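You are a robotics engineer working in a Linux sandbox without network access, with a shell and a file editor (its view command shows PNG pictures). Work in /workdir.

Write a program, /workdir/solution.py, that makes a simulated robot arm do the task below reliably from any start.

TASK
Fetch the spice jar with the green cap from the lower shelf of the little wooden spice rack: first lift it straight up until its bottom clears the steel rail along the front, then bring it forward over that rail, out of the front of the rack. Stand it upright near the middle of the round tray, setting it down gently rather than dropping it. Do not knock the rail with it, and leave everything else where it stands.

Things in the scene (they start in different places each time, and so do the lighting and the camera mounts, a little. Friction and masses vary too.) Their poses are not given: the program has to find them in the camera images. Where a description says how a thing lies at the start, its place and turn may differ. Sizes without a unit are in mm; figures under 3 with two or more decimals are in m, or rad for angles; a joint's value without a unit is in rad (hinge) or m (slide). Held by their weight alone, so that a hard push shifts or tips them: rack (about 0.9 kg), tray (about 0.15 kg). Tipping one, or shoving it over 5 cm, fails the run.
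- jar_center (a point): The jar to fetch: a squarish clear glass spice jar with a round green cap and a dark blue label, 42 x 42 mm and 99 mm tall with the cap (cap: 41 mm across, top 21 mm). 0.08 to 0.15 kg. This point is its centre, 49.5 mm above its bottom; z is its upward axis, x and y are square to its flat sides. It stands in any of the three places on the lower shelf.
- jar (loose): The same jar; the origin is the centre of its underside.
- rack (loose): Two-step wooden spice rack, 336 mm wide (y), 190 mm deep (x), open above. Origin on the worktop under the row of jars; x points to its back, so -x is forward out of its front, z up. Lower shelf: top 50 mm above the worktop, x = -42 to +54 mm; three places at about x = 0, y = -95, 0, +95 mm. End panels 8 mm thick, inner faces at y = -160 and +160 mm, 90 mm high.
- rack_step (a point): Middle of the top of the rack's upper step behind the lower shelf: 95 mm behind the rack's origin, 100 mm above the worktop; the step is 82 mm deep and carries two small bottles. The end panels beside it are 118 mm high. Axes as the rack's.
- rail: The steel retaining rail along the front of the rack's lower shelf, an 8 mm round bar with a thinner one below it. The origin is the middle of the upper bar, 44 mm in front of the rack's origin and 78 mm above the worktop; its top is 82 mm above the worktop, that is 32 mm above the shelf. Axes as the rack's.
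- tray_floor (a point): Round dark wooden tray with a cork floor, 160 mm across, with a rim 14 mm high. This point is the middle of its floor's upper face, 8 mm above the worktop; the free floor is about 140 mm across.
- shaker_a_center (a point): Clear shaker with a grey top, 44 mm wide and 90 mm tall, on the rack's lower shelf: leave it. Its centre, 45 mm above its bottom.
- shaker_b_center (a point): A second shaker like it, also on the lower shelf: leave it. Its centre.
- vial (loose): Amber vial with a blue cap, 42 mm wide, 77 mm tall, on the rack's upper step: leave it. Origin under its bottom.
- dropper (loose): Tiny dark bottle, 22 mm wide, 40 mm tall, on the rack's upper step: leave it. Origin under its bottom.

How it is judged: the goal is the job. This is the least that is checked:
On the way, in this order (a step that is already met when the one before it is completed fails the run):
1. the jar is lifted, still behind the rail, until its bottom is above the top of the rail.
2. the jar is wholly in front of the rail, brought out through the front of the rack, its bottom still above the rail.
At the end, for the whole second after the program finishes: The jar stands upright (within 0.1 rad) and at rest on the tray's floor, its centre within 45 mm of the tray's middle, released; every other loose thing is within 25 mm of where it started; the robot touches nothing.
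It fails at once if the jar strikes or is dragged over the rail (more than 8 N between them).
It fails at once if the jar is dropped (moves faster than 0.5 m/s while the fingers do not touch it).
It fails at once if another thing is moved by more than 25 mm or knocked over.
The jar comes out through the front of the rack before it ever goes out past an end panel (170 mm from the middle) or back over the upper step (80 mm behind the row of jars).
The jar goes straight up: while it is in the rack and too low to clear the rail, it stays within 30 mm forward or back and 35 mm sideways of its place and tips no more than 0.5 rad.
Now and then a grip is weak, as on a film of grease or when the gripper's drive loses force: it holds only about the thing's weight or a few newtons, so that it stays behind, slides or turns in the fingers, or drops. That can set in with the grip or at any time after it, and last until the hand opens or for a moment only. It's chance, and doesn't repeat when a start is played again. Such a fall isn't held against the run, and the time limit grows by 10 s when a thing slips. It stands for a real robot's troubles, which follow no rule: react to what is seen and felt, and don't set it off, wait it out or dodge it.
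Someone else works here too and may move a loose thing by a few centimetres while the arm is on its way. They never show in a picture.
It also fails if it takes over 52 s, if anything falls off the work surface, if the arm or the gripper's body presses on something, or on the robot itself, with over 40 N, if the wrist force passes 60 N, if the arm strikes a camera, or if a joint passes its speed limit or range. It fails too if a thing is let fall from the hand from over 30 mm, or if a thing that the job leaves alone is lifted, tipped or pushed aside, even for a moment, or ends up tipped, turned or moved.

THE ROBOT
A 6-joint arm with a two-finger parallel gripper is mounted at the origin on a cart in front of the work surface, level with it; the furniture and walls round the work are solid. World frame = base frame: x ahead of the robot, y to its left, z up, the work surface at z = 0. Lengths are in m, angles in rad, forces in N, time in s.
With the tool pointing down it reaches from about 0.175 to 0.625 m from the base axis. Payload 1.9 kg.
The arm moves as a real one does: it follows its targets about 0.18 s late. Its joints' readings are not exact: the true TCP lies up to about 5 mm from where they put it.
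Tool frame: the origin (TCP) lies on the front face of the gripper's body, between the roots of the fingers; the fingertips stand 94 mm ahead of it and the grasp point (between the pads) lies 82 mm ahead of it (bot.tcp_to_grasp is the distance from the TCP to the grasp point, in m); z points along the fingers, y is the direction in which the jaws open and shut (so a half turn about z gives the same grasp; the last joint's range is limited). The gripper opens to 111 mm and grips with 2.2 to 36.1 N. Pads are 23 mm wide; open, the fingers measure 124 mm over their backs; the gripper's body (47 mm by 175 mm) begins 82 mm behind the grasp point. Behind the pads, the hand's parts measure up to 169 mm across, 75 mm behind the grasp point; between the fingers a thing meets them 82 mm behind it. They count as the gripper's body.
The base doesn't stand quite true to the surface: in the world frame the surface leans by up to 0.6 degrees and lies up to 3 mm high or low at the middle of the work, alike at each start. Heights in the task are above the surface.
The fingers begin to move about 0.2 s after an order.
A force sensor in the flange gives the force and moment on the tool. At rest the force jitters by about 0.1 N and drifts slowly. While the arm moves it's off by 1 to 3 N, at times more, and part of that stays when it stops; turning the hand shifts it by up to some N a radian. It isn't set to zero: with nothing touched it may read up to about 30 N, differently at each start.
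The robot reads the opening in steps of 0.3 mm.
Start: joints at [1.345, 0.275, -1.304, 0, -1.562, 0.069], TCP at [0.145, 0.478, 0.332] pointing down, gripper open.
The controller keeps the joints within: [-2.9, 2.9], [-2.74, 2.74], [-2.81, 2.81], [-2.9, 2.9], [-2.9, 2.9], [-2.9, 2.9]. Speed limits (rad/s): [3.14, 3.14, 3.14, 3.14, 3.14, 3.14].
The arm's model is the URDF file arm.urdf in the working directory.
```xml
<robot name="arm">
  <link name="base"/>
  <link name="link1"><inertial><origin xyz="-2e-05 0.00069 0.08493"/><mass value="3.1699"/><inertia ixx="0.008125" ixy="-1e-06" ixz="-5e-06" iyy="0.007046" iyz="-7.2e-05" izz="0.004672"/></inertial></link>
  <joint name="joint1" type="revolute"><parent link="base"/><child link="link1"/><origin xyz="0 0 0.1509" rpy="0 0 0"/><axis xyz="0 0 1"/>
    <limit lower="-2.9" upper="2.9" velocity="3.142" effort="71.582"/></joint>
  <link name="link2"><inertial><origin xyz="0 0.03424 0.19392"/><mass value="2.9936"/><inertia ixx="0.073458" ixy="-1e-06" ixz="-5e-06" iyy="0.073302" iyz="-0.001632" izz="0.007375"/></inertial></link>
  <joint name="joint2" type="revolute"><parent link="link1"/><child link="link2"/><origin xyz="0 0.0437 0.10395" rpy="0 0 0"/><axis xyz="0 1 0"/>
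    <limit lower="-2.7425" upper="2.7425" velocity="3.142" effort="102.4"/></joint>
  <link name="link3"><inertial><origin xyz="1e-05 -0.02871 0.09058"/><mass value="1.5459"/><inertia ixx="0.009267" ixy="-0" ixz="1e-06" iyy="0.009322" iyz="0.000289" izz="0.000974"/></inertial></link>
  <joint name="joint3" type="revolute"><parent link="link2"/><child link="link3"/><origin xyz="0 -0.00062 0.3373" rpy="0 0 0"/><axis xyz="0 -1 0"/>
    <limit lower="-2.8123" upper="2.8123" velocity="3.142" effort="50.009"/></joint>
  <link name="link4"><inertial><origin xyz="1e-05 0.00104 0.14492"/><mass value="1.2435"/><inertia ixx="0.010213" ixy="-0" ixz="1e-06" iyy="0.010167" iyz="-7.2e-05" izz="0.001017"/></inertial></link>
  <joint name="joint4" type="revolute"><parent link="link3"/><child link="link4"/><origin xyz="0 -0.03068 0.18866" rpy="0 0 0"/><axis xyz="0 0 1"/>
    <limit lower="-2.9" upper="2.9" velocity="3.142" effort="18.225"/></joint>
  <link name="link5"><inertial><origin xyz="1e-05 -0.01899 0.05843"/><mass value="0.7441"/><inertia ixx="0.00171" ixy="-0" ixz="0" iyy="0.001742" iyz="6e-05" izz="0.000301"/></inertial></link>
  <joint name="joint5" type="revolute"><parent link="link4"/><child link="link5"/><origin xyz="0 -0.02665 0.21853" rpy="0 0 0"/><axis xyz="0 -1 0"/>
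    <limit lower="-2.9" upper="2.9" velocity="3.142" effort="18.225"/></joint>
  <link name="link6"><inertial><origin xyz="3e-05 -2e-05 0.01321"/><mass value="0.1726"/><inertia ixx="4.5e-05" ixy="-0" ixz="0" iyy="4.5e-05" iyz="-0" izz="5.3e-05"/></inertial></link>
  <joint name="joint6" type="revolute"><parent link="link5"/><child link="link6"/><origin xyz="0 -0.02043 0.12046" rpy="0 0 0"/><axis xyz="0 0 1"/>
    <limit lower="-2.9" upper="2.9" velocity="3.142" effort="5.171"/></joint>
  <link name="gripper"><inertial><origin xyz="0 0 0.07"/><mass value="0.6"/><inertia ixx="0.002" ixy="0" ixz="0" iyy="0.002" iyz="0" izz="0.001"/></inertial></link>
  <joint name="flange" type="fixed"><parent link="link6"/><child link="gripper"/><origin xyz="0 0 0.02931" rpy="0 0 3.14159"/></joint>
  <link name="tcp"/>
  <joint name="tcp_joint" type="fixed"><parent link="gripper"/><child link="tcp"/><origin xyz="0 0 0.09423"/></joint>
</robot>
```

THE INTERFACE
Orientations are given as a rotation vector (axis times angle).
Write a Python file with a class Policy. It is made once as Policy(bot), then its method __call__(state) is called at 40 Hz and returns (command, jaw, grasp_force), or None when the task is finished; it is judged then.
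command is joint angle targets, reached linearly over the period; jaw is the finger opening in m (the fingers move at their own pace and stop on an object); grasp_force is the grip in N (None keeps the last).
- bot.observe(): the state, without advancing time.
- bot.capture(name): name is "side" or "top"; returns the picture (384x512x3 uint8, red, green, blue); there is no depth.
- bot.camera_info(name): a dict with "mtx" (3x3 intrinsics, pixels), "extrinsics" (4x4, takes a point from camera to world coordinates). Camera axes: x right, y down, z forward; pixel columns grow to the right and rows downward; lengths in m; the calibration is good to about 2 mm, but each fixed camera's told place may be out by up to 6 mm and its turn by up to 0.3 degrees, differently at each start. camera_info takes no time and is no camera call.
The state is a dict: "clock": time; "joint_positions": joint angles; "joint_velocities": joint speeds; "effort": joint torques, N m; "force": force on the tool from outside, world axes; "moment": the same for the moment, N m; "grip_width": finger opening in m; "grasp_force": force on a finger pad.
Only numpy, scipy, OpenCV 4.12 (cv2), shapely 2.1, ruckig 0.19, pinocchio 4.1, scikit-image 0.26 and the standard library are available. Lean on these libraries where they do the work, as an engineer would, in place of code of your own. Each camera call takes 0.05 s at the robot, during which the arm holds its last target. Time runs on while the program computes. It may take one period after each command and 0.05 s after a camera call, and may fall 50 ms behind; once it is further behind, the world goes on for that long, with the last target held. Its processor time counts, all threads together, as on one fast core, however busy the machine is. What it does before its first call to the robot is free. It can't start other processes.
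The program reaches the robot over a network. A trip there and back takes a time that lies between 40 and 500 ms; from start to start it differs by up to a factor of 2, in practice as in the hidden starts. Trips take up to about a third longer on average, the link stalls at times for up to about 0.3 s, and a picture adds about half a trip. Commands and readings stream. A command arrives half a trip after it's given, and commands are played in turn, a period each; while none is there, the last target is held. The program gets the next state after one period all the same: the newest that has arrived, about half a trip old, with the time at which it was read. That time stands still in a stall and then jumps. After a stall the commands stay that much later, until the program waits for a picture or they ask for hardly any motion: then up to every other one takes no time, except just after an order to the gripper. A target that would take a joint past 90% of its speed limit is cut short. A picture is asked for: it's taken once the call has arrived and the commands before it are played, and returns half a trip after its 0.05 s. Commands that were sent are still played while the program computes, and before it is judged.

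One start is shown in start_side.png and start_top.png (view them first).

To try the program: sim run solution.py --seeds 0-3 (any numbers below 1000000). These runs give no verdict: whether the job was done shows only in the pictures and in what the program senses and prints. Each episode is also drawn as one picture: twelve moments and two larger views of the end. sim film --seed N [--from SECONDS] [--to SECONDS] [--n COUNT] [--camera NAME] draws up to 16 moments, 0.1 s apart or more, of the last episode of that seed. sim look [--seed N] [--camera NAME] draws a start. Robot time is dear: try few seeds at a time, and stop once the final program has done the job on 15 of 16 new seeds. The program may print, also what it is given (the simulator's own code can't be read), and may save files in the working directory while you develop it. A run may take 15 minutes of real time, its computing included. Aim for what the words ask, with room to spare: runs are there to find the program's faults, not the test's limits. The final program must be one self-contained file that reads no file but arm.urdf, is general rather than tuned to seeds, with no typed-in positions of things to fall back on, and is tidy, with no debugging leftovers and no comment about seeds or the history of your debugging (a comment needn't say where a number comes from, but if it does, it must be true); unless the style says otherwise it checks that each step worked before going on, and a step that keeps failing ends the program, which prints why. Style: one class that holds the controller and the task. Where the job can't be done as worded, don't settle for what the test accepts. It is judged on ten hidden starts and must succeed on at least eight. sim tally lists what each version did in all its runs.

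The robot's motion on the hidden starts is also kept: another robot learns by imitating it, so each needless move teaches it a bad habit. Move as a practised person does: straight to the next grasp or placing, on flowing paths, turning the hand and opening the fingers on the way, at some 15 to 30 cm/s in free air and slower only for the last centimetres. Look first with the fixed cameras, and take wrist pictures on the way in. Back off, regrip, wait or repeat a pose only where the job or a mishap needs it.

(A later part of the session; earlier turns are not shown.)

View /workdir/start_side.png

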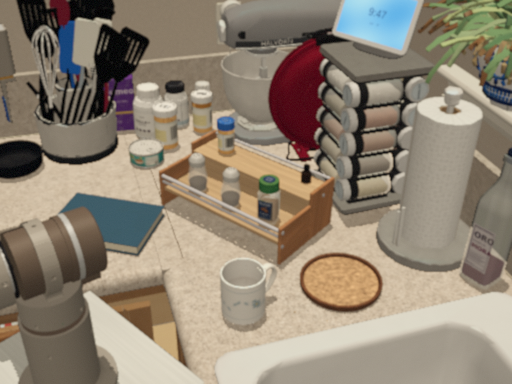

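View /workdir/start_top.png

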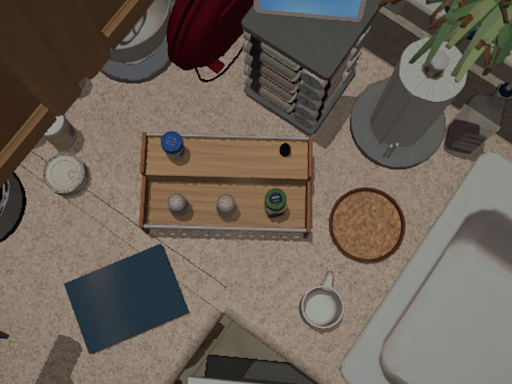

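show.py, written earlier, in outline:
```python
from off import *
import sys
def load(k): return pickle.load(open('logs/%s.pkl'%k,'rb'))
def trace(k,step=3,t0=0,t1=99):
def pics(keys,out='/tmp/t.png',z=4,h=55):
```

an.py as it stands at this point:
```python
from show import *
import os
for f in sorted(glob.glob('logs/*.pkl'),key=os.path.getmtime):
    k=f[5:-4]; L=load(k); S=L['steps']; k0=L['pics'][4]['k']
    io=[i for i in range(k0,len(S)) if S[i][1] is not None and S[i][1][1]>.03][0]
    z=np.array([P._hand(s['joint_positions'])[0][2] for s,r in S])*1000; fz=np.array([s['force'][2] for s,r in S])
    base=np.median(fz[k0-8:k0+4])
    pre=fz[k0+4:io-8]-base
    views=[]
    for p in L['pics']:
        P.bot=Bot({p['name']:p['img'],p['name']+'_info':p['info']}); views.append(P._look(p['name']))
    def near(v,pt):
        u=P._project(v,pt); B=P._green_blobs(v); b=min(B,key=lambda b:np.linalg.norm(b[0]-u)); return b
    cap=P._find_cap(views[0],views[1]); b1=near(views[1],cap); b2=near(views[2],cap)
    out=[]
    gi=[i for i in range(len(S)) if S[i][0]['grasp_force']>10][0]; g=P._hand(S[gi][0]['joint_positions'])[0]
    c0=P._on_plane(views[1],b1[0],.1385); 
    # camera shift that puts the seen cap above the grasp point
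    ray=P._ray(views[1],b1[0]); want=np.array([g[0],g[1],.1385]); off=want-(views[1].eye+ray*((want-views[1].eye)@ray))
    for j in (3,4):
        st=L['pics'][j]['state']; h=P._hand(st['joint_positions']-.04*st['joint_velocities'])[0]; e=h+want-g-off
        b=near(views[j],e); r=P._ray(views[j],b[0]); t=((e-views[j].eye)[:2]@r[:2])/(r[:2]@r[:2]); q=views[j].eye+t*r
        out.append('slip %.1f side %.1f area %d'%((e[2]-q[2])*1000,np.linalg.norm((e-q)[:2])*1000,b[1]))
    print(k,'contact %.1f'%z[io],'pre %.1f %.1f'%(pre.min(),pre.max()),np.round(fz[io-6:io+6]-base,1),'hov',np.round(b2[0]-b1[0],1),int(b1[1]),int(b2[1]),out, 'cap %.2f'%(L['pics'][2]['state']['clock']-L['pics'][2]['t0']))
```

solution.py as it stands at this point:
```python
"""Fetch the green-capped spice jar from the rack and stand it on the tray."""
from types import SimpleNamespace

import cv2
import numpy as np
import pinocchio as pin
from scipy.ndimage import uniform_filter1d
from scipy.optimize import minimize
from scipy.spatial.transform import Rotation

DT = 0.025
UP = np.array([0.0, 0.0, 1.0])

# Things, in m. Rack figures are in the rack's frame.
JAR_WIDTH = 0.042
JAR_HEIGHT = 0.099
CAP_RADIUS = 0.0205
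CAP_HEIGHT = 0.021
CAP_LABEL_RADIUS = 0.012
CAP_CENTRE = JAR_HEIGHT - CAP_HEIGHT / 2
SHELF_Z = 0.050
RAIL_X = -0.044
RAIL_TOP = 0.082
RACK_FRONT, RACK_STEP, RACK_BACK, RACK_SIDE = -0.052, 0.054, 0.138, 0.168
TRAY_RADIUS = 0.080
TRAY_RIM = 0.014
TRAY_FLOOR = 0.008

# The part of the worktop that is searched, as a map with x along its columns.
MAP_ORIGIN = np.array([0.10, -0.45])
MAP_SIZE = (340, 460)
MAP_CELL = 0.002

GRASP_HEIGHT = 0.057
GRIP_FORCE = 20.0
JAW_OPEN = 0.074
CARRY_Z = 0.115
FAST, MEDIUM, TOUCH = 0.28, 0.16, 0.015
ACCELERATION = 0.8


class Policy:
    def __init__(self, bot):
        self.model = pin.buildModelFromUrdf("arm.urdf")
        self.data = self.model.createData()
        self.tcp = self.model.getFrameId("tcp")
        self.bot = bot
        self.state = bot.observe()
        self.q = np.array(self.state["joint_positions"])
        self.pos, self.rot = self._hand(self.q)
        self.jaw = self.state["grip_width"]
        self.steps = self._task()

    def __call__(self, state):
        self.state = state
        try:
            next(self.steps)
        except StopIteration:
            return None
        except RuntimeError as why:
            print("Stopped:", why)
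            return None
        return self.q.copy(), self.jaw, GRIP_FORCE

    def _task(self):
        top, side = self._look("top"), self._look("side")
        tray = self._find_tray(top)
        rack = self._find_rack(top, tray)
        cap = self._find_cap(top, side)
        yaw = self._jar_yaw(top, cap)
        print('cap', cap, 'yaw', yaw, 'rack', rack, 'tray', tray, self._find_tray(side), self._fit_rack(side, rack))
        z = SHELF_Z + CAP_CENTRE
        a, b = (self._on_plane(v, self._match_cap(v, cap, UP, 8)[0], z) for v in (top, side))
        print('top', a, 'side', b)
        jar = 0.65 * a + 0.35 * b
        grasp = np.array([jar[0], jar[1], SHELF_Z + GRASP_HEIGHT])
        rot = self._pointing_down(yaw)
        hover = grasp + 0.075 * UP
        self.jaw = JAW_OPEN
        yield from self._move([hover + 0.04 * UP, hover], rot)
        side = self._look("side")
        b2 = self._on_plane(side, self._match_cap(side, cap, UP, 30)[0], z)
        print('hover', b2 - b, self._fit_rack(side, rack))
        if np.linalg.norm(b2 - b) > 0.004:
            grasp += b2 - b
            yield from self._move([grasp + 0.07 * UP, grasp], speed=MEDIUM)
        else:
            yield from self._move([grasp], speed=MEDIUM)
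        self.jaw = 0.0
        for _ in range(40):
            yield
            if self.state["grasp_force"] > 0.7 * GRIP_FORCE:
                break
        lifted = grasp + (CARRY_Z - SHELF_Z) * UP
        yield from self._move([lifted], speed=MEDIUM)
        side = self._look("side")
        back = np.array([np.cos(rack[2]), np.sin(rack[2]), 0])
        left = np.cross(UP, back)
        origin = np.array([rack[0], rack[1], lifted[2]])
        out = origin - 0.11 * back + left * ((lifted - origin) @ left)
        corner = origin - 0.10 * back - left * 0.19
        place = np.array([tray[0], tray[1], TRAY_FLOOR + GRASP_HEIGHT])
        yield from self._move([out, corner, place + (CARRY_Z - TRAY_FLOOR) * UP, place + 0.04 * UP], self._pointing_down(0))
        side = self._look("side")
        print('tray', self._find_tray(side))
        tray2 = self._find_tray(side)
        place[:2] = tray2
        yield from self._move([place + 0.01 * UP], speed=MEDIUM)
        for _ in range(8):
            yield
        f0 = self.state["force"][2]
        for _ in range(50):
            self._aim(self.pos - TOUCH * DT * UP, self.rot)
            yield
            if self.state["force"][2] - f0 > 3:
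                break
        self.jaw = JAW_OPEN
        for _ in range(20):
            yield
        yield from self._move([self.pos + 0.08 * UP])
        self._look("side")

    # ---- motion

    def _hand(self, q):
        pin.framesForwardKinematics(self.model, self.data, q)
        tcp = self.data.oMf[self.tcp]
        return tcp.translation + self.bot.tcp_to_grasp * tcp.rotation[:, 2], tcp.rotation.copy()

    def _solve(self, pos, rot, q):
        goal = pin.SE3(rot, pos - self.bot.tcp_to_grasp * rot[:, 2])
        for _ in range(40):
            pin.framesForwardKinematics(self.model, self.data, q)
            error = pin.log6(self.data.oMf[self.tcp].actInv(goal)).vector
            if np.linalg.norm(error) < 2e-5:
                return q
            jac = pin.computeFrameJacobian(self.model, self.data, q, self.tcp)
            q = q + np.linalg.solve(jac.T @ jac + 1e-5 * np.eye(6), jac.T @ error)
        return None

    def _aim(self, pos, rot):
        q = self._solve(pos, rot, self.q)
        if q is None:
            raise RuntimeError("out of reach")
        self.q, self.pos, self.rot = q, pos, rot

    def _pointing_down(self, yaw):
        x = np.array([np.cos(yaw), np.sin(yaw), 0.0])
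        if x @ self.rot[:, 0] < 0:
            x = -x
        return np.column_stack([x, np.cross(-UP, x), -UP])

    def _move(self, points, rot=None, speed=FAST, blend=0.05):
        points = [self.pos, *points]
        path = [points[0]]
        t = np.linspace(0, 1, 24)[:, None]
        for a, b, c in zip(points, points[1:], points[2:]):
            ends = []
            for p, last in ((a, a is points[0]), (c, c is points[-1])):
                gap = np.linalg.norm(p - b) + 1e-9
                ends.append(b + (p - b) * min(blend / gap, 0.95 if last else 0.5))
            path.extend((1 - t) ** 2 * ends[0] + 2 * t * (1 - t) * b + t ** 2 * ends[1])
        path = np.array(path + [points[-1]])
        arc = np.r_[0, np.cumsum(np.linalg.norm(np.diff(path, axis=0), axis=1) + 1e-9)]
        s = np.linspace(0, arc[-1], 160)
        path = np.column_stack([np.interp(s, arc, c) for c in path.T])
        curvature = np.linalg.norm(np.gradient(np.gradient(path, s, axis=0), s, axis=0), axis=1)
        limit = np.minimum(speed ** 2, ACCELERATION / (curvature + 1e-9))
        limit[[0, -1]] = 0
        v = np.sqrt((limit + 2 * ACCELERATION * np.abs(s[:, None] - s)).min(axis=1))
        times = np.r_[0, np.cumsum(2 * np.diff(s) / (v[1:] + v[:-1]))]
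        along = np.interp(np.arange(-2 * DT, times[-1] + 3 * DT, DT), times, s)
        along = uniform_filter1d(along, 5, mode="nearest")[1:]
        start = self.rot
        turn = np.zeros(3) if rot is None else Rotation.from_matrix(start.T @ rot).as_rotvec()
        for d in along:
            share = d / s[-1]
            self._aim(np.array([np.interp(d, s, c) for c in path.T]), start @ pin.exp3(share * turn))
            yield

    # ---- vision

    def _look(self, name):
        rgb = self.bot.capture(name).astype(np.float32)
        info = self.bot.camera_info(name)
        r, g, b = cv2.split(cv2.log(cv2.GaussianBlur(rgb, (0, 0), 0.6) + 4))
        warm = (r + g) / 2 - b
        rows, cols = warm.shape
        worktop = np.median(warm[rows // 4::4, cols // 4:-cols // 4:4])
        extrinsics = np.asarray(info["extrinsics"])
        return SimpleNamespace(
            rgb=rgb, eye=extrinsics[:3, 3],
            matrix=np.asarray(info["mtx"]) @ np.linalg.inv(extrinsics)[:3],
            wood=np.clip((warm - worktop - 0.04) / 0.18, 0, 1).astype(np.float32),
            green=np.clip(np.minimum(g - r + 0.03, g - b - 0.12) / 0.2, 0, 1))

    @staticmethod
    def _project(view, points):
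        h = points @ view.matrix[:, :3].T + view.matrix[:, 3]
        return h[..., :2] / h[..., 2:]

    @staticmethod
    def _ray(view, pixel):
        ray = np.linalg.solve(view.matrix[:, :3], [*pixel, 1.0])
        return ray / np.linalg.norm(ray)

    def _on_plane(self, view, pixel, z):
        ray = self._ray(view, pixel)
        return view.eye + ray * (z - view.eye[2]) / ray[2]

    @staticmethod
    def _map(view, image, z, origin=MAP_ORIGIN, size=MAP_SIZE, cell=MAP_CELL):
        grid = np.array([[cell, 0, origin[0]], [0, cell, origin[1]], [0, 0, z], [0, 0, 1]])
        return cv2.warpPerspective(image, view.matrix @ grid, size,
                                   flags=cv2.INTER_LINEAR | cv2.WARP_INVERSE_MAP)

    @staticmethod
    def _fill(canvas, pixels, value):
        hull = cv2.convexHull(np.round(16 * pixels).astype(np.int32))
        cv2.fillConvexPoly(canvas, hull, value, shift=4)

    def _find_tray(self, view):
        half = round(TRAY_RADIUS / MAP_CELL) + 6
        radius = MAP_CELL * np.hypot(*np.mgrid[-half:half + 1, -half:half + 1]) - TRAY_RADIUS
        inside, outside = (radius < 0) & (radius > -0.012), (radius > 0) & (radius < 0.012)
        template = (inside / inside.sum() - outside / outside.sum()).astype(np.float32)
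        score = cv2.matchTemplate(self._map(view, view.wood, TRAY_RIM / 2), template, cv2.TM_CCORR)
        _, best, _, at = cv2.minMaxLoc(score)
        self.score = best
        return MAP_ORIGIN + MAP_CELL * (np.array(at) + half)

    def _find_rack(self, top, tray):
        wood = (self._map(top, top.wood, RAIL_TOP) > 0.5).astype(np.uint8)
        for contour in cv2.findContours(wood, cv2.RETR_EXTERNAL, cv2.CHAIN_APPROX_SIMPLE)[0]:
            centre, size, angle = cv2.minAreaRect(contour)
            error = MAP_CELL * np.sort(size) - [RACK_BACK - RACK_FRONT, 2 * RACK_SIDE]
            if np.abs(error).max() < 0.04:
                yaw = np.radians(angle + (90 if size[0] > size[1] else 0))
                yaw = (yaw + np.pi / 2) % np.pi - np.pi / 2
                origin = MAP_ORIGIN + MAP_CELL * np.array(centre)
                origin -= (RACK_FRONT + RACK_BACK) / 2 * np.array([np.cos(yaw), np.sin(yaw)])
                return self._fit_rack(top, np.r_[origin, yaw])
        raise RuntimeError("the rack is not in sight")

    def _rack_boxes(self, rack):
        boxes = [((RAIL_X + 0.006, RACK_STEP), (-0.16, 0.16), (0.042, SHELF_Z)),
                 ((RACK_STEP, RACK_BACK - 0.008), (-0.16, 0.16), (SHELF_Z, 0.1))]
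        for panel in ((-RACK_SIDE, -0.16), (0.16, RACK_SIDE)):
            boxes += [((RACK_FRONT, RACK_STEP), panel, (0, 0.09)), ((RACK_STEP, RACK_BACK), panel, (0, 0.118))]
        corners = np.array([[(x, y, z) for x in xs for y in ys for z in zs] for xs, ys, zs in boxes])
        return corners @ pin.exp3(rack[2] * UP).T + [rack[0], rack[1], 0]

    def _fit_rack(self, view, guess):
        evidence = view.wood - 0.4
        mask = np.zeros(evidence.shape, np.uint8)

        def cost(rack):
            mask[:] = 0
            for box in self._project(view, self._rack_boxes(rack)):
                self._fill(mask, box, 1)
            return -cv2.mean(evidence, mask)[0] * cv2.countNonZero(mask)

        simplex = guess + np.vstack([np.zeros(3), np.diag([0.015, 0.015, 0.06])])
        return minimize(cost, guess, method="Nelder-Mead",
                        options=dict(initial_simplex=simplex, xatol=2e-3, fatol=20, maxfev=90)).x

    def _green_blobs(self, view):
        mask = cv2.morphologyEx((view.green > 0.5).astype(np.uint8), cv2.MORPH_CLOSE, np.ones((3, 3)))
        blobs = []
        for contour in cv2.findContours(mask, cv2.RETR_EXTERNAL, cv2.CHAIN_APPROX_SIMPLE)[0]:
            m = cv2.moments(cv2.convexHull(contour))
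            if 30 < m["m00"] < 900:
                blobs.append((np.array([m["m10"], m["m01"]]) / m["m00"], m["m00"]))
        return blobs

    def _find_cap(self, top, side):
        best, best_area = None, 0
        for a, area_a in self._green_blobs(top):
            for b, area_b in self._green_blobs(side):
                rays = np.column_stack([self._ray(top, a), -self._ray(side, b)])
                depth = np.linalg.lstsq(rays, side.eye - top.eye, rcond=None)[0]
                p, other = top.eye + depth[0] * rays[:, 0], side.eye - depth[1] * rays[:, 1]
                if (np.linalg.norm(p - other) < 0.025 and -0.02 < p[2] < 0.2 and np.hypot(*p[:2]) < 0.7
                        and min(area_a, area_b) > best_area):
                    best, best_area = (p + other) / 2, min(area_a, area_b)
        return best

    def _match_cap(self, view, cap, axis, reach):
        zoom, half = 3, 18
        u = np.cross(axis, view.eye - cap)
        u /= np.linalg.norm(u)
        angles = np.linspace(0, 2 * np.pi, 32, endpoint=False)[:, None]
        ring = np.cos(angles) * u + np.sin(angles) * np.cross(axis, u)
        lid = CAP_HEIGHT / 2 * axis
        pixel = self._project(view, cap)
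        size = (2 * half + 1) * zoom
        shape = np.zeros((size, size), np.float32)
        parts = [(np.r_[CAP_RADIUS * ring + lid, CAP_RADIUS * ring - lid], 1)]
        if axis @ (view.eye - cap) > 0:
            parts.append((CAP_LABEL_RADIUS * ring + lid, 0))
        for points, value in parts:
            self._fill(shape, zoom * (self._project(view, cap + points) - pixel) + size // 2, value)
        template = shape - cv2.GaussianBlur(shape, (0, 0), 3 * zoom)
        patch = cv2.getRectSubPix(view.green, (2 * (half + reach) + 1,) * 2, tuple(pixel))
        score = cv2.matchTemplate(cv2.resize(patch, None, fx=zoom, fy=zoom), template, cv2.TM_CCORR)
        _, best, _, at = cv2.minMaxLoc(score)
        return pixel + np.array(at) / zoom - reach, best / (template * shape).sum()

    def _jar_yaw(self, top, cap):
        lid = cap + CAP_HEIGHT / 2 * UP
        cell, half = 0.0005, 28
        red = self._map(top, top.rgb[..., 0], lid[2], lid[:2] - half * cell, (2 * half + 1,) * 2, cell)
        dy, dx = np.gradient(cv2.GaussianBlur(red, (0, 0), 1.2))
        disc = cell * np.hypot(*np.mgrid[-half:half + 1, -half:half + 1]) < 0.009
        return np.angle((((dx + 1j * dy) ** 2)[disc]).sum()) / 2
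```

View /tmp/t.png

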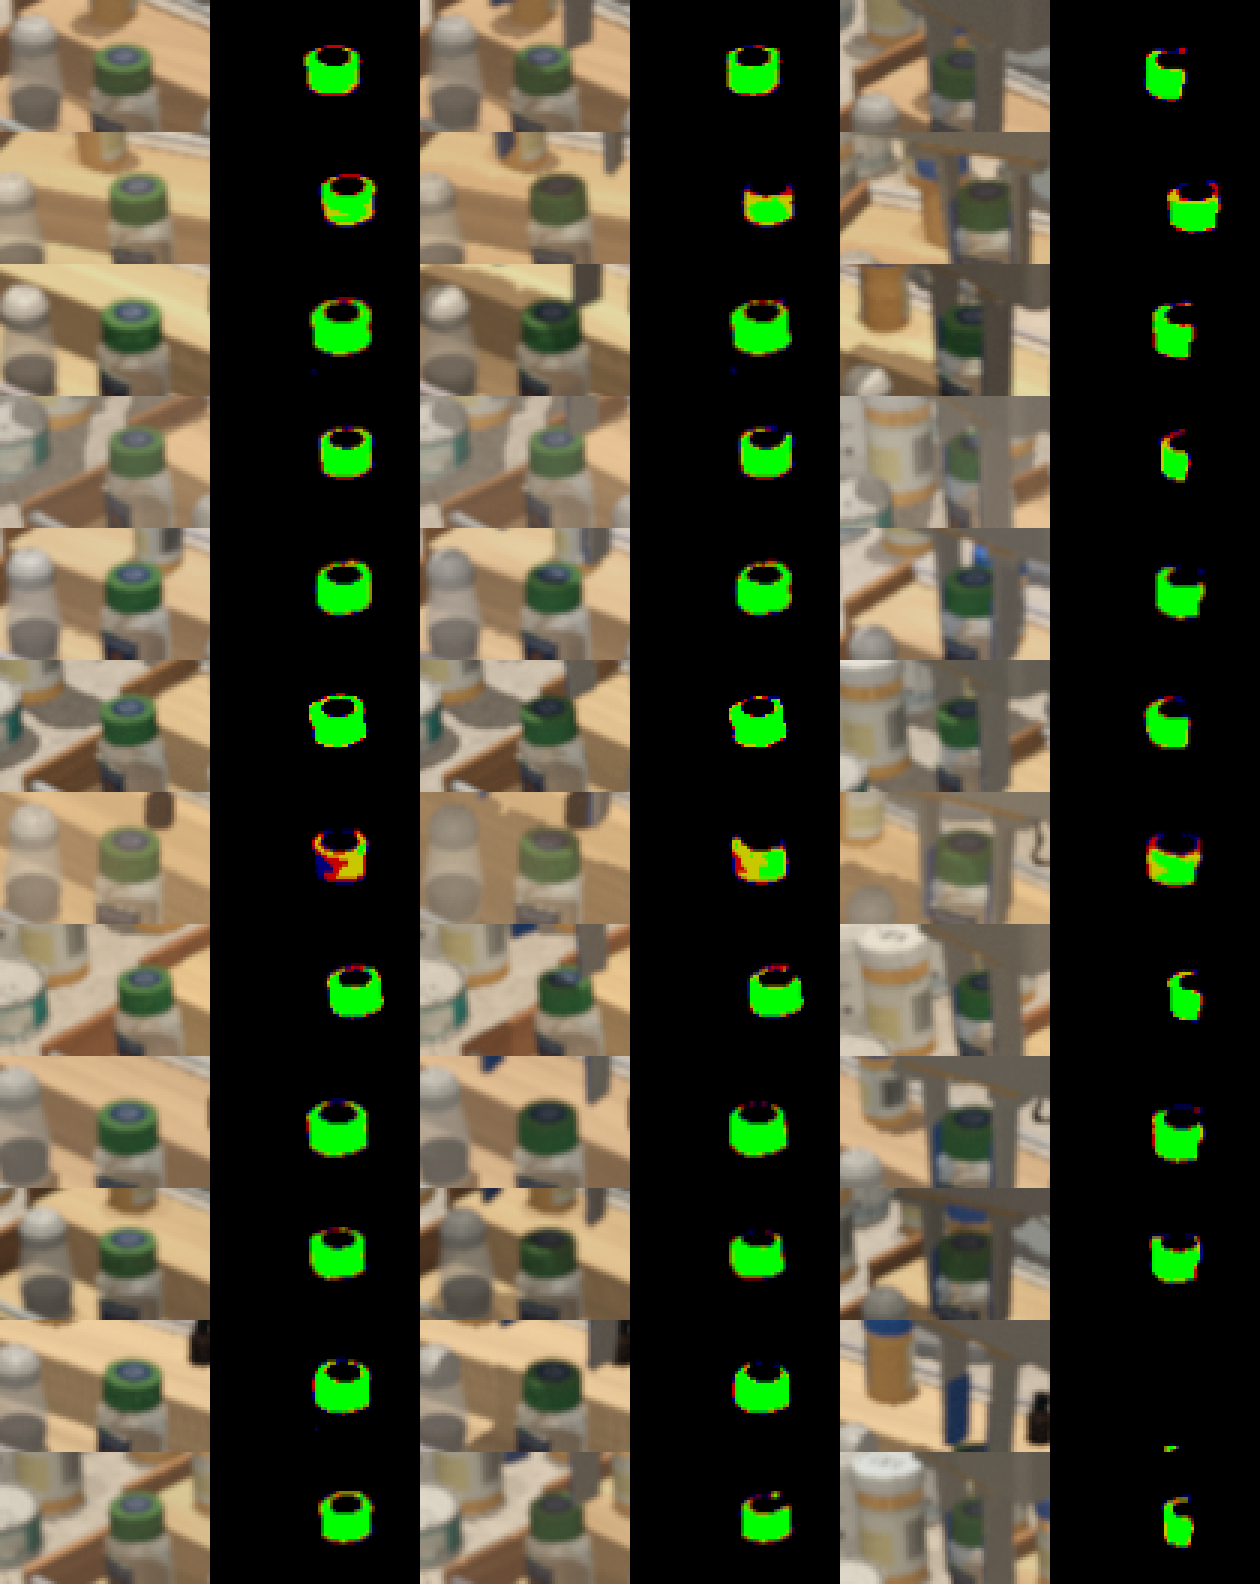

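```bash
cd /workdir; cp solution.py v1.py; cat > solution.py <<'E'
"""Fetch the green-capped spice jar from the rack and stand it on the tray.

The jar, the rack and the tray are found by colour and shape in the two fixed
cameras. The side camera is asked again above the jar, after the lift, above
the tray and after the release, to catch things that moved and grips that slid.
"""
from collections import deque
from types import SimpleNamespace

import cv2
import numpy as np
import pinocchio as pin
import shapely
from ruckig import InputParameter, Ruckig, Trajectory
from scipy.optimize import minimize

DT = 0.025
LAG_STEPS = 7
WRIST_RANGE = 2.8
UP = np.array([0.0, 0.0, 1.0])

# Sizes of the things, in m. Rack figures are in the rack's frame.
JAR_WIDTH, JAR_HEIGHT = 0.042, 0.099
CAP_RADIUS, CAP_HEIGHT, CAP_LABEL_RADIUS = 0.0205, 0.021, 0.012
CAP_CENTRE = JAR_HEIGHT - CAP_HEIGHT / 2
SHELF_Z, RAIL_X, RAIL_TOP = 0.050, -0.044, 0.082
RACK_FRONT, RACK_STEP, RACK_BACK = -0.052, 0.054, 0.138
RACK_INNER, RACK_SIDE = 0.160, 0.168
TRAY_RADIUS, TRAY_RIM, TRAY_FLOOR = 0.080, 0.014, 0.008

# The worktop within reach, as a map with x along its columns.
MAP_ORIGIN, MAP_SIZE, MAP_CELL = np.array([0.10, -0.45]), (340, 460), 0.002

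GRASP_HEIGHT = 0.057  # grasp point above the jar's bottom
HOVER = 0.075         # rise that takes the fingertips clear of the cap
CARRY_Z = 0.122       # jar's bottom while it is carried
EXIT_X = -0.112       # jar's centre once it is out, in the rack's frame
JAW_OPEN = 0.070
GRIP_FORCE = 20.0
FAST, CARRY, NEAR, TOUCH = 0.28, 0.23, 0.16, 0.018  # m/s
ATTEMPTS = 4


class Policy:
    """The task is a generator; each of its yields sends one command."""

    def __init__(self, bot):
        self.model = pin.buildModelFromUrdf("arm.urdf")
        self.data = self.model.createData()
        self.tcp = self.model.getFrameId("tcp")
        self.bot = bot
        self.state = bot.observe()
        self.q = np.array(self.state["joint_positions"])
        self.pos, self.rot = self._hand(self.q)
        self.home = self.pos
        self.jaw = self.state["grip_width"]
        self.trail = deque([self.pos], maxlen=LAG_STEPS + 1)
        self.forces = deque(maxlen=10)
        self.camera_shift = {"top": np.zeros(3), "side": np.zeros(3)}
        self.rack = self.tray = None
        self.hang = None  # how far the held jar's underside is below the grasp point
        self.steps = self._task()

    def __call__(self, state):
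        self.state = state
        self.forces.append(state["force"][2])
        try:
            next(self.steps)
        except StopIteration:
            return None
        except RuntimeError as why:
            print("Stopped:", why)
            return None
        self.trail.append(self.pos)
        return self.q.copy(), self.jaw, GRIP_FORCE

    # ------------------------------------------------------------------ task

    def _task(self):
        jar = self._first_survey()
        for _ in range(ATTEMPTS):
            if jar.upright and self._on_tray(jar.cap):
                return
            fetch = self._fetch if jar.upright else self._fetch_fallen
            if (yield from fetch(jar)) and (yield from self._place()):
                return
            yield from self._stand_back()
            jar = self._survey()
        if not (jar.upright and self._on_tray(jar.cap)):
            raise RuntimeError(f"the jar is not on the tray after {ATTEMPTS} attempts")

    def _fetch(self, jar):
        """Pick the standing jar and bring it over the tray."""
        if not (yield from self._pick(jar)):
            return False
        above = np.r_[self.tray, TRAY_FLOOR + 0.055 + self.hang]
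        yield from self._move(self._route() + [above], speed=CARRY, until=self._lost)
        return not self._lost()

    def _pick(self, jar):
        """Grip the standing jar and lift it straight up; regrip if it slides."""
        self.jaw = JAW_OPEN
        yaw = self.rack[2] + self._wrap(jar.yaw - self.rack[2], np.pi / 2)
        hover = jar.cap + (GRASP_HEIGHT + HOVER - CAP_CENTRE) * UP
        over = np.r_[hover[:2], max(hover[2] + 0.04, 0.21)]
        yield from self._move([over, hover], self._turn_to(yaw, np.pi, hover))
        cap, astride = jar.cap, False
        for _ in range(ATTEMPTS):
            if not astride:
                side = self._look("side")
                seen = self._standing_cap(side, cap)
                if seen is None:
                    return self._mishap("the jar no longer stands where it stood")
                if np.linalg.norm(seen - cap) > 0.007:
                    cap, self.rack = seen, self._fit_rack(side, self.rack)
                    yield from self._move([np.r_[cap[:2], self.pos[2]]], speed=NEAR)
            grasp = cap + (GRASP_HEIGHT - CAP_CENTRE) * UP
            if not (yield from self._grip(grasp)):
                return False
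            self.hang = GRASP_HEIGHT
            firm = yield from self._move([np.r_[grasp[:2], CARRY_Z + self.hang]],
                                         speed=NEAR, until=self._weak)
            slid = self._slid(self._look("side"))
            if firm and slid == 0 and not self._weak():
                return True
            self._mishap("the grip slipped on the lift")
            astride = not self._lost()
            if astride:
                yield from self._touch_down(grasp, slid)
            yield from self._open(JAW_OPEN - 0.004)
            if not astride:
                yield from self._move([grasp + HOVER * UP], speed=NEAR)
        raise RuntimeError("the jar keeps slipping out of the grip")

    def _route(self):
        """Corners of the way to the tray: out over the rail, then round the rack's end."""
        x, y = self._in_rack_frame(self.pos)
        end = np.sign(self._in_rack_frame(self.tray)[1])
        corners = []
        if x > RAIL_X and abs(y) < RACK_SIDE:
            corners.append((EXIT_X, y))
        if end * y < RACK_SIDE:
            corners.append((EXIT_X, end * (RACK_SIDE + 0.025)))
        corners = [self._from_rack_frame(*corner) for corner in corners] + [self.tray]
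        return [np.r_[corner, self.pos[2]] for corner in corners]

    def _place(self):
        """Stand the held jar in the middle of the tray, let go and check it."""
        side = self._look("side")
        self._follow_tray(side)
        slid = self._slid(side)
        if self._lost():
            return self._mishap("the jar fell above the tray")
        yield from self._touch_down(np.r_[self.tray, TRAY_FLOOR + self.hang], slid)
        if self._lost():
            return self._mishap("the jar fell onto the tray")
        yield from self._open(JAR_WIDTH + 0.004)
        yield from self._move([np.r_[self.pos[:2], TRAY_FLOOR + GRASP_HEIGHT + HOVER]], speed=NEAR)
        side = self._look("side")
        self._follow_tray(side)
        cap = self._standing_cap(side, np.r_[self.pos[:2], TRAY_FLOOR + CAP_CENTRE])
        if cap is None or not self._on_tray(cap):
            return self._mishap("the jar does not stand in the middle of the tray")
        return True

    def _fetch_fallen(self, jar):
        raise RuntimeError("lying")

    def _stand_back(self):
        """Rise and draw the arm out of both cameras' way."""
        self._mishap("looking for the jar again")
        self.jaw = JAW_OPEN
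        aside = self.home * [0.65, 0.65, 1]
        yield from self._move([np.r_[self.pos[:2], aside[2]], aside], self._turn_to(0, np.pi, aside))

    def _on_tray(self, cap):
        return np.linalg.norm(cap[:2] - self.tray) < 0.03

    def _mishap(self, what):
        print(f"{self.state['clock']:.1f} s: {what}")
        return False

    # ------------------------------------------------------------------ hand

    def _lost(self):
        return self.state["grip_width"] < JAR_WIDTH - 0.012

    def _weak(self):
        return self.state["grasp_force"] < GRIP_FORCE / 2

    def _pressing(self, threshold):
        """A test for an upward force beyond what the wrist has read of late."""
        level = np.median(self.forces) + threshold
        return lambda: self.state["force"][2] > level

    def _wait(self, done, seconds):
        deadline = self.state["clock"] + seconds
        while not done() and self.state["clock"] < deadline:
            yield
        return done()

    def _grip(self, grasp):
        """Bring the open fingers astride the jar and close them."""
        if not (yield from self._move([grasp], speed=NEAR, until=self._pressing(7.0))):
            return self._mishap("the hand met something on the way down")
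        self.jaw = 0.0
        yield from self._wait(lambda: not self._weak() or self._lost(), 1.2)
        if self._lost() or self.state["grip_width"] > JAR_WIDTH + 0.012:
            yield from self._open(JAW_OPEN - 0.004)
            return self._mishap("the fingers did not close on the jar")
        return True

    def _open(self, width):
        self.jaw = JAW_OPEN
        if not (yield from self._wait(lambda: self.state["grip_width"] > width, 3.0)):
            raise RuntimeError("the gripper does not open")

    def _touch_down(self, goal, slid):
        """Lower the jar until the wrist feels it land, creeping the last stretch.

        The grasp point is due at goal if the jar has not slid; slid is None if unknown.
        """
        margin = 0.05 if slid is None else 0.005 + 1.25 * slid
        start = np.r_[goal[:2], min(goal[2] + margin, self.pos[2])]
        yield from self._move([start], speed=NEAR, until=self._pressing(6.0))
        landed = self._pressing(2.5)
        deadline = self.state["clock"] + 6.0
        while not (landed() or self._lost()) and self.state["clock"] < deadline:
            height = self._hand(self.state["joint_positions"])[0][2]
            if self.pos[2] > goal[2] - 0.008:
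                if height - self.pos[2] < 0.007:
                    self._aim(self.pos - TOUCH * DT * UP, self.rot)
            elif height - self.pos[2] < 0.004:
                break
            yield
        height = self._hand(self.state["joint_positions"])[0][2]
        self._aim(np.r_[self.pos[:2], height - 0.0005], self.rot)

    # ------------------------------------------------------------------- arm

    def _hand(self, q):
        """Grasp point and orientation of the hand."""
        pin.framesForwardKinematics(self.model, self.data, np.asarray(q))
        tcp = self.data.oMf[self.tcp]
        return tcp.translation + self.bot.tcp_to_grasp * tcp.rotation[:, 2], tcp.rotation.copy()

    def _aim(self, pos, rot):
        """Make this pose of the grasp point the next command."""
        goal = pin.SE3(rot, pos - self.bot.tcp_to_grasp * rot[:, 2])
        q = self.q
        for _ in range(20):
            pin.framesForwardKinematics(self.model, self.data, q)
            error = pin.log6(self.data.oMf[self.tcp].actInv(goal)).vector
            if np.linalg.norm(error) < 2e-5:
                break
            jac = pin.computeFrameJacobian(self.model, self.data, q, self.tcp)
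            q = q + np.linalg.solve(jac.T @ jac + 1e-5 * np.eye(6), jac.T @ error)
        if (np.linalg.norm(error) > 1e-3 or (np.abs(q) > self.model.upperPositionLimit - 0.02).any()
                or (np.abs(q - self.q) > 0.9 * DT * self.model.velocityLimit).any()):
            raise RuntimeError(f"the arm cannot reach {np.round(pos, 3)}")
        self.q, self.pos, self.rot = q, pos, rot

    @staticmethod
    def _wrap(angle, period):
        return (angle + period / 2) % period - period / 2

    def _turn_to(self, yaw, period, pos):
        """Least turn that points the hand down at pos, its x axis at yaw modulo period."""
        now = np.arctan2(self.rot[0, 1], -self.rot[1, 1])
        wrist = self._wrap(np.arctan2(pos[1], pos[0]) - now - self.q[5], 2 * np.pi) + self.q[5]
        turns = self._wrap(yaw - now, period) + period * np.array([0, -1, 1])
        turn = min(turns, key=lambda turn: (abs(wrist - turn) > WRIST_RANGE, abs(turn)))
        level = pin.exp3(now * UP) @ np.diag([1.0, -1.0, -1.0])
        return [pin.log3(level @ self.rot.T), turn * UP]

    def _move(self, points, turns=(), speed=FAST, until=lambda: False):
        """Follow the points with rounded corners, making the turns (world axes) on the way.

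        Returns False if cut short by until().
        """
        points = [self.pos, *points]
        path = [points[0]]
        t = np.linspace(0, 1, 40)[:, None]
        for i in range(1, len(points) - 1):
            ends = []
            for j in (i - 1, i + 1):
                leg = points[j] - points[i]
                share = 0.5 if 0 < j < len(points) - 1 else 0.95
                ends.append(points[i] + leg * min(share, 0.05 / (np.linalg.norm(leg) + 1e-9)))
            path.extend((1 - t) ** 2 * ends[0] + 2 * t * (1 - t) * points[i] + t ** 2 * ends[1])
        path = np.array(path + [points[-1]])
        arc = np.r_[0, np.cumsum(np.linalg.norm(np.diff(path, axis=0), axis=1) + 1e-9)]
        length = max(arc[-1], 0.16 * sum(map(np.linalg.norm, turns)), 1e-4)

        request, timing = InputParameter(1), Trajectory(1)
        request.current_position, request.target_position = [0.0], [length]
        request.max_velocity, request.max_acceleration, request.max_jerk = [speed], [0.9], [20.0]
        Ruckig(1).calculate(request, timing)
        start = self.rot
        for time in np.linspace(0, timing.duration, int(timing.duration / DT) + 2)[1:]:
            if until():
                return False
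            done = timing.at_time(time)[0][0] / length
            rot = start
            for turn in turns:
                rot = pin.exp3(done * turn) @ rot
            self._aim(np.array([np.interp(done * arc[-1], arc, axis) for axis in path.T]), rot)
            yield
        return True

    # ----------------------------------------------------------------- scene

    def _first_survey(self):
        """Find everything, and shift both cameras to agree on the jar on its shelf."""
        views = self._look("top"), self._look("side")
        cap = self._find_cap(*views)
        pixels = [self._match_cap(view, cap, UP, 8)[0] for view in views]
        cap = self._triangulate(views, pixels, SHELF_Z + CAP_CENTRE)[0]
        for view, pixel in zip(views, pixels):
            ray = self._ray(view, pixel)
            self.camera_shift[view.name] = cap - view.eye - ray * (ray @ (cap - view.eye))
            self._calibrate(view)
        self.tray = self._find_tray(views[0])
        if self.tray is None:
            raise RuntimeError("the tray is not in sight")
        self.rack = self._find_rack(views[0])
        return SimpleNamespace(upright=True, cap=cap, yaw=self._jar_yaw(views[0], cap))

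    def _survey(self):
        """Find the jar after a mishap, standing or lying."""
        views = self._look("top"), self._look("side")
        self._follow_tray(views[0])
        self.rack = self._fit_rack(views[0], self.rack)
        cap = self._find_cap(*views)
        print('cap', cap)
        return SimpleNamespace(upright=cap[2] > 0.08, cap=cap, yaw=self._jar_yaw(views[0], cap))

    def _follow_tray(self, view):
        seen = self._find_tray(view)
        if seen is not None and np.linalg.norm(seen - self.tray) > 0.008:
            self.tray = seen

    def _standing_cap(self, side, expected):
        """Centre of the upright cap near the expected place and at its height, if seen."""
        pixel, score = self._match_cap(side, expected, UP, 26)
        ray = self._ray(side, pixel)
        return side.eye + ray * (expected[2] - side.eye[2]) / ray[2] if score > 0.4 else None

    def _slid(self, side):
        """How far the jar has slid down in the fingers; None if its cap is not seen.

        A picture is taken as the last command is played, when the arm still trails it.
        """
        expected = self.trail[0] + (CAP_CENTRE - self.hang) * UP
        pixel, score = self._match_cap(side, expected - 0.025 * UP, UP, 20)
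        if score < 0.12:
            return None
        ray = self._ray(side, pixel)
        depth = (expected - side.eye)[:2] @ ray[:2] / (ray[:2] @ ray[:2])
        slid = expected[2] - side.eye[2] - depth * ray[2]
        print('slid %.1f %.2f' % (slid * 1000, score))
        return slid if slid > 0.009 else 0.0

    def _in_rack_frame(self, point):
        return pin.exp3(-self.rack[2] * UP)[:2, :2] @ (point[:2] - self.rack[:2])

    def _from_rack_frame(self, x, y):
        return pin.exp3(self.rack[2] * UP)[:2, :2] @ [x, y] + self.rack[:2]

    def _find_tray(self, view):
        """Middle of the tray's outline in the map of wood-coloured things, if seen."""
        half = round(TRAY_RADIUS / MAP_CELL) + 6
        edge = MAP_CELL * np.hypot(*np.mgrid[-half:half + 1, -half:half + 1]) - TRAY_RADIUS
        inside, outside = np.abs(edge + 0.006) < 0.006, np.abs(edge - 0.006) < 0.006
        template = (inside / inside.sum() - outside / outside.sum()).astype(np.float32)
        score = cv2.matchTemplate(self._map(view, view.wood, TRAY_RIM / 2), template, cv2.TM_CCORR)
        _, best, _, at = cv2.minMaxLoc(score)
        return MAP_ORIGIN + MAP_CELL * (np.array(at) + half) if best > 0.35 else None

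    def _find_rack(self, top):
        """The rack's x, y and yaw, starting from the wooden rectangle of its size."""
        wood = top.wood.copy()
        self._fill(wood, self._project(top, self._ring(UP) * (TRAY_RADIUS + 0.006)
                                       + np.r_[self.tray, TRAY_RIM / 2]), 0)
        wood = (self._map(top, wood, RAIL_TOP) > 0.5).astype(np.uint8)
        wood = cv2.morphologyEx(wood, cv2.MORPH_OPEN, np.ones((5, 5)))
        for contour in cv2.findContours(wood, cv2.RETR_EXTERNAL, cv2.CHAIN_APPROX_SIMPLE)[0]:
            centre, size, angle = cv2.minAreaRect(contour)
            error = MAP_CELL * np.sort(size) - [RACK_BACK - RACK_FRONT, 2 * RACK_SIDE]
            if np.abs(error).max() < 0.05:
                yaw = self._wrap(np.radians(angle + 90 * (size[0] > size[1])), np.pi)
                origin = MAP_ORIGIN + MAP_CELL * np.array(centre)
                origin -= (RACK_FRONT + RACK_BACK) / 2 * np.array([np.cos(yaw), np.sin(yaw)])
                return self._fit_rack(top, np.r_[origin, yaw])
        raise RuntimeError("the rack is not in sight")

    def _fit_rack(self, view, guess):
        """Move the outline of the shelf, the step and the end panels onto the wood."""
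        inner = (-RACK_INNER, RACK_INNER)
        boxes = [((RAIL_X + 0.006, RACK_STEP), inner, (SHELF_Z - 0.008, SHELF_Z)),
                 ((RACK_STEP, RACK_BACK - 0.008), inner, (SHELF_Z, 0.100))]
        for panel in ((-RACK_SIDE, -RACK_INNER), (RACK_INNER, RACK_SIDE)):
            boxes += [((RACK_FRONT, RACK_STEP), panel, (0, 0.090)),
                      ((RACK_STEP, RACK_BACK), panel, (0, 0.118))]
        corners = np.array([[(x, y, z) for x in xs for y in ys for z in zs] for xs, ys, zs in boxes])
        evidence = view.wood - 0.4

        def cost(rack):
            mask = np.zeros(evidence.shape, np.uint8)
            for box in self._project(view, corners @ pin.exp3(rack[2] * UP).T + [*rack[:2], 0]):
                self._fill(mask, box, 1)
            return -cv2.mean(evidence, mask)[0] * cv2.countNonZero(mask)

        simplex = guess + np.vstack([np.zeros(3), np.diag([0.015, 0.015, 0.06])])
        options = dict(initial_simplex=simplex, xatol=2e-3, fatol=20, maxfev=90)
        return minimize(cost, guess, method="Nelder-Mead", options=options).x

    def _find_cap(self, top, side):
        """Rough centre of the cap: the largest green spot on which both cameras agree."""
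        found = []
        side_spots = self._green_spots(side)
        for a, area_a in self._green_spots(top):
            for b, area_b in side_spots:
                cap, miss = self._triangulate((top, side), (a, b))
                if miss < 0.015 and -0.01 < cap[2] < 0.18 and np.hypot(*cap[:2]) < 0.7:
                    found.append((area_a * area_b, cap))
        if not found:
            raise RuntimeError("the jar's green cap is not in sight of both cameras")
        return max(found, key=lambda candidate: candidate[0])[1]

    @staticmethod
    def _green_spots(view):
        mask = cv2.morphologyEx((view.green > 0.5).astype(np.uint8), cv2.MORPH_CLOSE, np.ones((3, 3)))
        contours = cv2.findContours(mask, cv2.RETR_EXTERNAL, cv2.CHAIN_APPROX_SIMPLE)[0]
        moments = [cv2.moments(cv2.convexHull(contour)) for contour in contours]
        return [(np.array([m["m10"], m["m01"]]) / m["m00"], m["m00"])
                for m in moments if 30 < m["m00"] < 900]

    def _match_cap(self, view, cap, axis, reach):
        """Pixel of the cap's centre within reach pixels of where it is expected, and a score."""
        zoom, half = 3, 18
        ring, lid = self._ring(axis), CAP_HEIGHT / 2 * axis
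        parts = [(np.r_[CAP_RADIUS * ring + lid, CAP_RADIUS * ring - lid], 1)]
        if axis @ (view.eye - cap) > 0:
            parts.append((CAP_LABEL_RADIUS * ring + lid, 0))
        else:
            parts.append((np.r_[0.018 * ring - lid, 0.021 * ring - 3 * lid], 0))
        pixel = self._project(view, cap)
        size = (2 * half + 1) * zoom
        shape = np.zeros((size, size), np.float32)
        for points, value in parts:
            self._fill(shape, zoom * (self._project(view, cap + points) - pixel) + size // 2, value)
        template = shape - cv2.blur(shape, (9 * zoom, 9 * zoom))
        patch = cv2.getRectSubPix(view.green, (2 * (half + reach) + 1,) * 2, tuple(pixel))
        score = cv2.matchTemplate(cv2.resize(patch, None, fx=zoom, fy=zoom), template, cv2.TM_CCORR)
        _, best, _, at = cv2.minMaxLoc(score)
        return pixel + np.array(at) / zoom - reach, best / (template * shape).sum()

    def _jar_yaw(self, top, cap):
        """The lines of print on the lid run along the jar's flat sides."""
        lid = cap + CAP_HEIGHT / 2 * UP
        cell, half = 0.0005, 28
        red = self._map(top, top.rgb[..., 0], lid[2], lid[:2] - half * cell, (2 * half + 1,) * 2, cell)
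        dy, dx = np.gradient(cv2.GaussianBlur(red, (0, 0), 1.2))
        label = cell * np.hypot(*np.mgrid[-half:half + 1, -half:half + 1]) < 0.009
        return float(np.angle(((dx + 1j * dy)[label] ** 2).sum())) / 2

    # --------------------------------------------------------------- cameras

    def _look(self, name):
        """A picture with maps of how wood-coloured and how green it is beside the worktop."""
        rgb = cv2.GaussianBlur(self.bot.capture(name).astype(np.float32), (0, 0), 0.5)
        haze = 0.7 * np.percentile(rgb[::4, ::4], 0.5, axis=(0, 1)).astype(np.float32)
        r, g, b = cv2.split(cv2.log(np.maximum(rgb - haze, 0) + 6))
        rows, cols = r.shape
        middle = np.s_[rows // 4::4, cols // 4:-cols // 4:4]
        over_red, over_blue = (ratio - np.median(ratio[middle]) for ratio in (g - r, g - b))
        view = SimpleNamespace(
            name=name, rgb=rgb,
            wood=np.clip((over_blue - over_red / 2 - 0.04) / 0.18, 0, 1),
            green=np.clip((np.minimum(over_red, over_blue) - 0.04) / 0.14, 0, 1))
        self._calibrate(view)
        return view

    def _calibrate(self, view):
        info = self.bot.camera_info(view.name)
        pose = np.array(info["extrinsics"])
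        pose[:3, 3] += self.camera_shift[view.name]
        view.eye, view.matrix = pose[:3, 3], info["mtx"] @ np.linalg.inv(pose)[:3]

    @staticmethod
    def _project(view, points):
        pixels = points @ view.matrix[:, :3].T + view.matrix[:, 3]
        return pixels[..., :2] / pixels[..., 2:]

    @staticmethod
    def _ray(view, pixel):
        ray = np.linalg.solve(view.matrix[:, :3], [*pixel, 1.0])
        return ray / np.linalg.norm(ray)

    def _triangulate(self, views, pixels, z=None):
        """The point nearest to the pixels' rays, at height z if given, and its miss."""
        rows = [pin.skew(self._ray(view, pixel)) for view, pixel in zip(views, pixels)]
        a, b = np.vstack(rows), np.concatenate([row @ view.eye for row, view in zip(rows, views)])
        if z is None:
            point = np.linalg.lstsq(a, b, rcond=None)[0]
        else:
            point = np.r_[np.linalg.lstsq(a[:, :2], b - z * a[:, 2], rcond=None)[0], z]
        return point, np.linalg.norm(a @ point - b)

    @staticmethod
    def _map(view, image, z, origin=MAP_ORIGIN, size=MAP_SIZE, cell=MAP_CELL):
        """Resample an image onto the level plane at height z."""
        grid = np.array([[cell, 0, origin[0]], [0, cell, origin[1]], [0, 0, z], [0, 0, 1]])
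        return cv2.warpPerspective(image, view.matrix @ grid, size,
                                   flags=cv2.INTER_LINEAR | cv2.WARP_INVERSE_MAP)

    @staticmethod
    def _ring(axis):
        """Points on the unit circle round an axis."""
        angles = np.linspace(0, 2 * np.pi, 32, endpoint=False)
        return np.c_[np.cos(angles), np.sin(angles)] @ np.linalg.svd(axis[None])[2][1:]

    @staticmethod
    def _fill(canvas, pixels, value):
        hull = cv2.convexHull(np.round(16 * pixels).astype(np.int32))
        cv2.fillConvexPoly(canvas, hull, value, shift=4)
E
cat > an.py <<'E'
from show import *
import os
class B2(Bot):
    def capture(s,n): return s.d['img']
for f in sorted(glob.glob('logs/*.pkl'),key=os.path.getmtime):
    k=f[5:-4]; L=load(k); S=L['steps']; pc=L['pics']
    d={'top':pc[0]['img'],'side':pc[1]['img'],'top_info':pc[0]['info'],'side_info':pc[1]['info']}
    p=Policy(Bot(d)); t=time.process_time(); jar=p._first_survey(); t=time.process_time()-t
    def look(j): d['side']=pc[j]['img']; return p._look('side')
    v=look(2); print(k,'t %.3f'%t,jar.cap,'%.2f'%jar.yaw,p.rack,'hover',(p._standing_cap(v,jar.cap)-jar.cap)[:2]*1000,'%.2f'%p._match_cap(v,jar.cap,UP,26)[1],(p._fit_rack(v,p.rack)-p.rack)*1000,(p._find_tray(look(4))-p.tray)*1000)
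    p.hang=.057
    for j in (3,4):
        p.trail=[p._hand(S[pc[j]['k']-8][1][0])[0]]; p._slid(look(j))
    v=look(5); e=np.r_[p._hand(S[-2][1][0])[0][:2],.008+CAP_CENTRE]; c=p._standing_cap(v,e); print('  end',None if c is None else (c-e)*1000,'%.2f'%p._match_cap(v,e,UP,26)[1])
E
python3 an.py
```

```text
241630 t 0.036 [0.4692 0.0128 0.1385] 0.18 [ 0.4733  0.1121 -0.018 ] hover [ 0.4101 -0.5219] 0.49 [-5.2028  2.0331 -6.9991] [-4. -2.]
slid 1.9 0.42
slid 0.2 0.54
  end [-4.0415 -3.4677  0.    ] 0.58
241423 t 0.033 [0.4843 0.222  0.1385] -0.10 [0.4901 0.1235 0.0015] hover [ 0.4647 -0.5619] 0.57 [ -3.6523   3.0352 -18.1587] [-4. -4.]
slid 1.2 0.37
slid -1.7 0.51
  end [-3.9081 -3.4751  0.    ] 0.66
217936 t 0.031 [0.4832 0.0579 0.1385] -0.14 [0.4799 0.1499 0.081 ] hover [-0.  0.] 0.59 [-4.2201  2.3512  3.4693] [-2. -2.]
slid 1.5 0.39
slid 0.4 0.62
  end [-3.5866 -3.9183  0.    ] 0.61
243625 t 0.031 [0.4809 0.2241 0.1385] -0.12 [0.4824 0.1305 0.002 ] hover [ 0.4914 -0.537 ] 0.51 [-4.9377 -0.9897 13.9794] [ 0. -2.]
slid 1.8 0.35
slid 0.4 0.44
  end [-6.4731 -5.3807  0.    ] 0.59
227590 t 0.030 [0.4814 0.2043 0.1385] -0.15 [0.4896 0.108  0.0147] hover [-0.  0.] 0.59 [-6.1061  0.2343 -5.7003] [ 4. 16.]
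slid 0.8 0.45
slid 0.4 0.64
  end [-6.6727 -0.6915  0.    ] 0.72
242859 t 0.031 [0.4918 0.0367 0.1385] -0.04 [0.4781 0.1325 0.1999] hover [0.9656 0.888 ] 0.47 [-5.416  -0.1438 -0.1284] [-12.  24.]
slid 64.2 0.44
  end None 0.00
225713 t 0.029 [0.4739 0.1202 0.1385] 0.06 [0.4692 0.1182 0.1306] hover [0. 0.] 0.59 [-4.7817 -0.8531 -8.0076] [-4.  0.]
slid 2.2 0.44
slid 0.9 0.66
  end [-6.0756 -2.7779  0.    ] 0.64
242754 t 0.028 [0.4705 0.1423 0.1385] 0.34 [0.4783 0.1376 0.0706] hover [1.0025 1.0519] 0.45 [ -3.4028   1.2728 -22.5024] [-2.  0.]
slid 1.7 0.42
slid -1.0 0.38
  end None 0.38
216837 t 0.032 [0.488  0.1499 0.1385] 0.38 [0.49   0.1539 0.3316] hover [1.9749 1.9333] 0.43 [-5.2485 -3.0707 11.9263] [ 8. 14.]
slid 3.5 0.46
slid -0.6 0.56
  end [-1.3706 -8.646   0.    ] 0.54
215547 t 0.036 [0.4863 0.1247 0.1385] 0.05 [0.4974 0.1301 0.0716] hover [0. 0.] 0.56 [ -4.9476   1.8655 -11.5005] [-18. -10.]
slid 1.6 0.41
slid -1.8 0.60
  end [-3.7383 -0.5701  0.    ] 0.66
230534 t 0.031 [0.483  0.0285 0.1385] 0.30 [0.4838 0.1222 0.0332] hover [ 1.8591 -0.0992] 0.42 [ -3.8346   2.1848 -15.286 ] [-2. -2.]
slid 1.2 0.41
slid -1.1 0.53
  end [-3.3856  0.5643  0.    ] 0.56
218958 t 0.034 [0.4525 0.2006 0.1385] -0.18 [ 0.4528  0.1055 -0.007 ] hover [0.9969 1.0962] 0.57 [ -4.7916   0.2856 -14.9027] [-2. -2.]
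slid 3.0 0.34
slid -1.6 0.52
  end [-4.382  -3.2027  0.    ] 0.77
```

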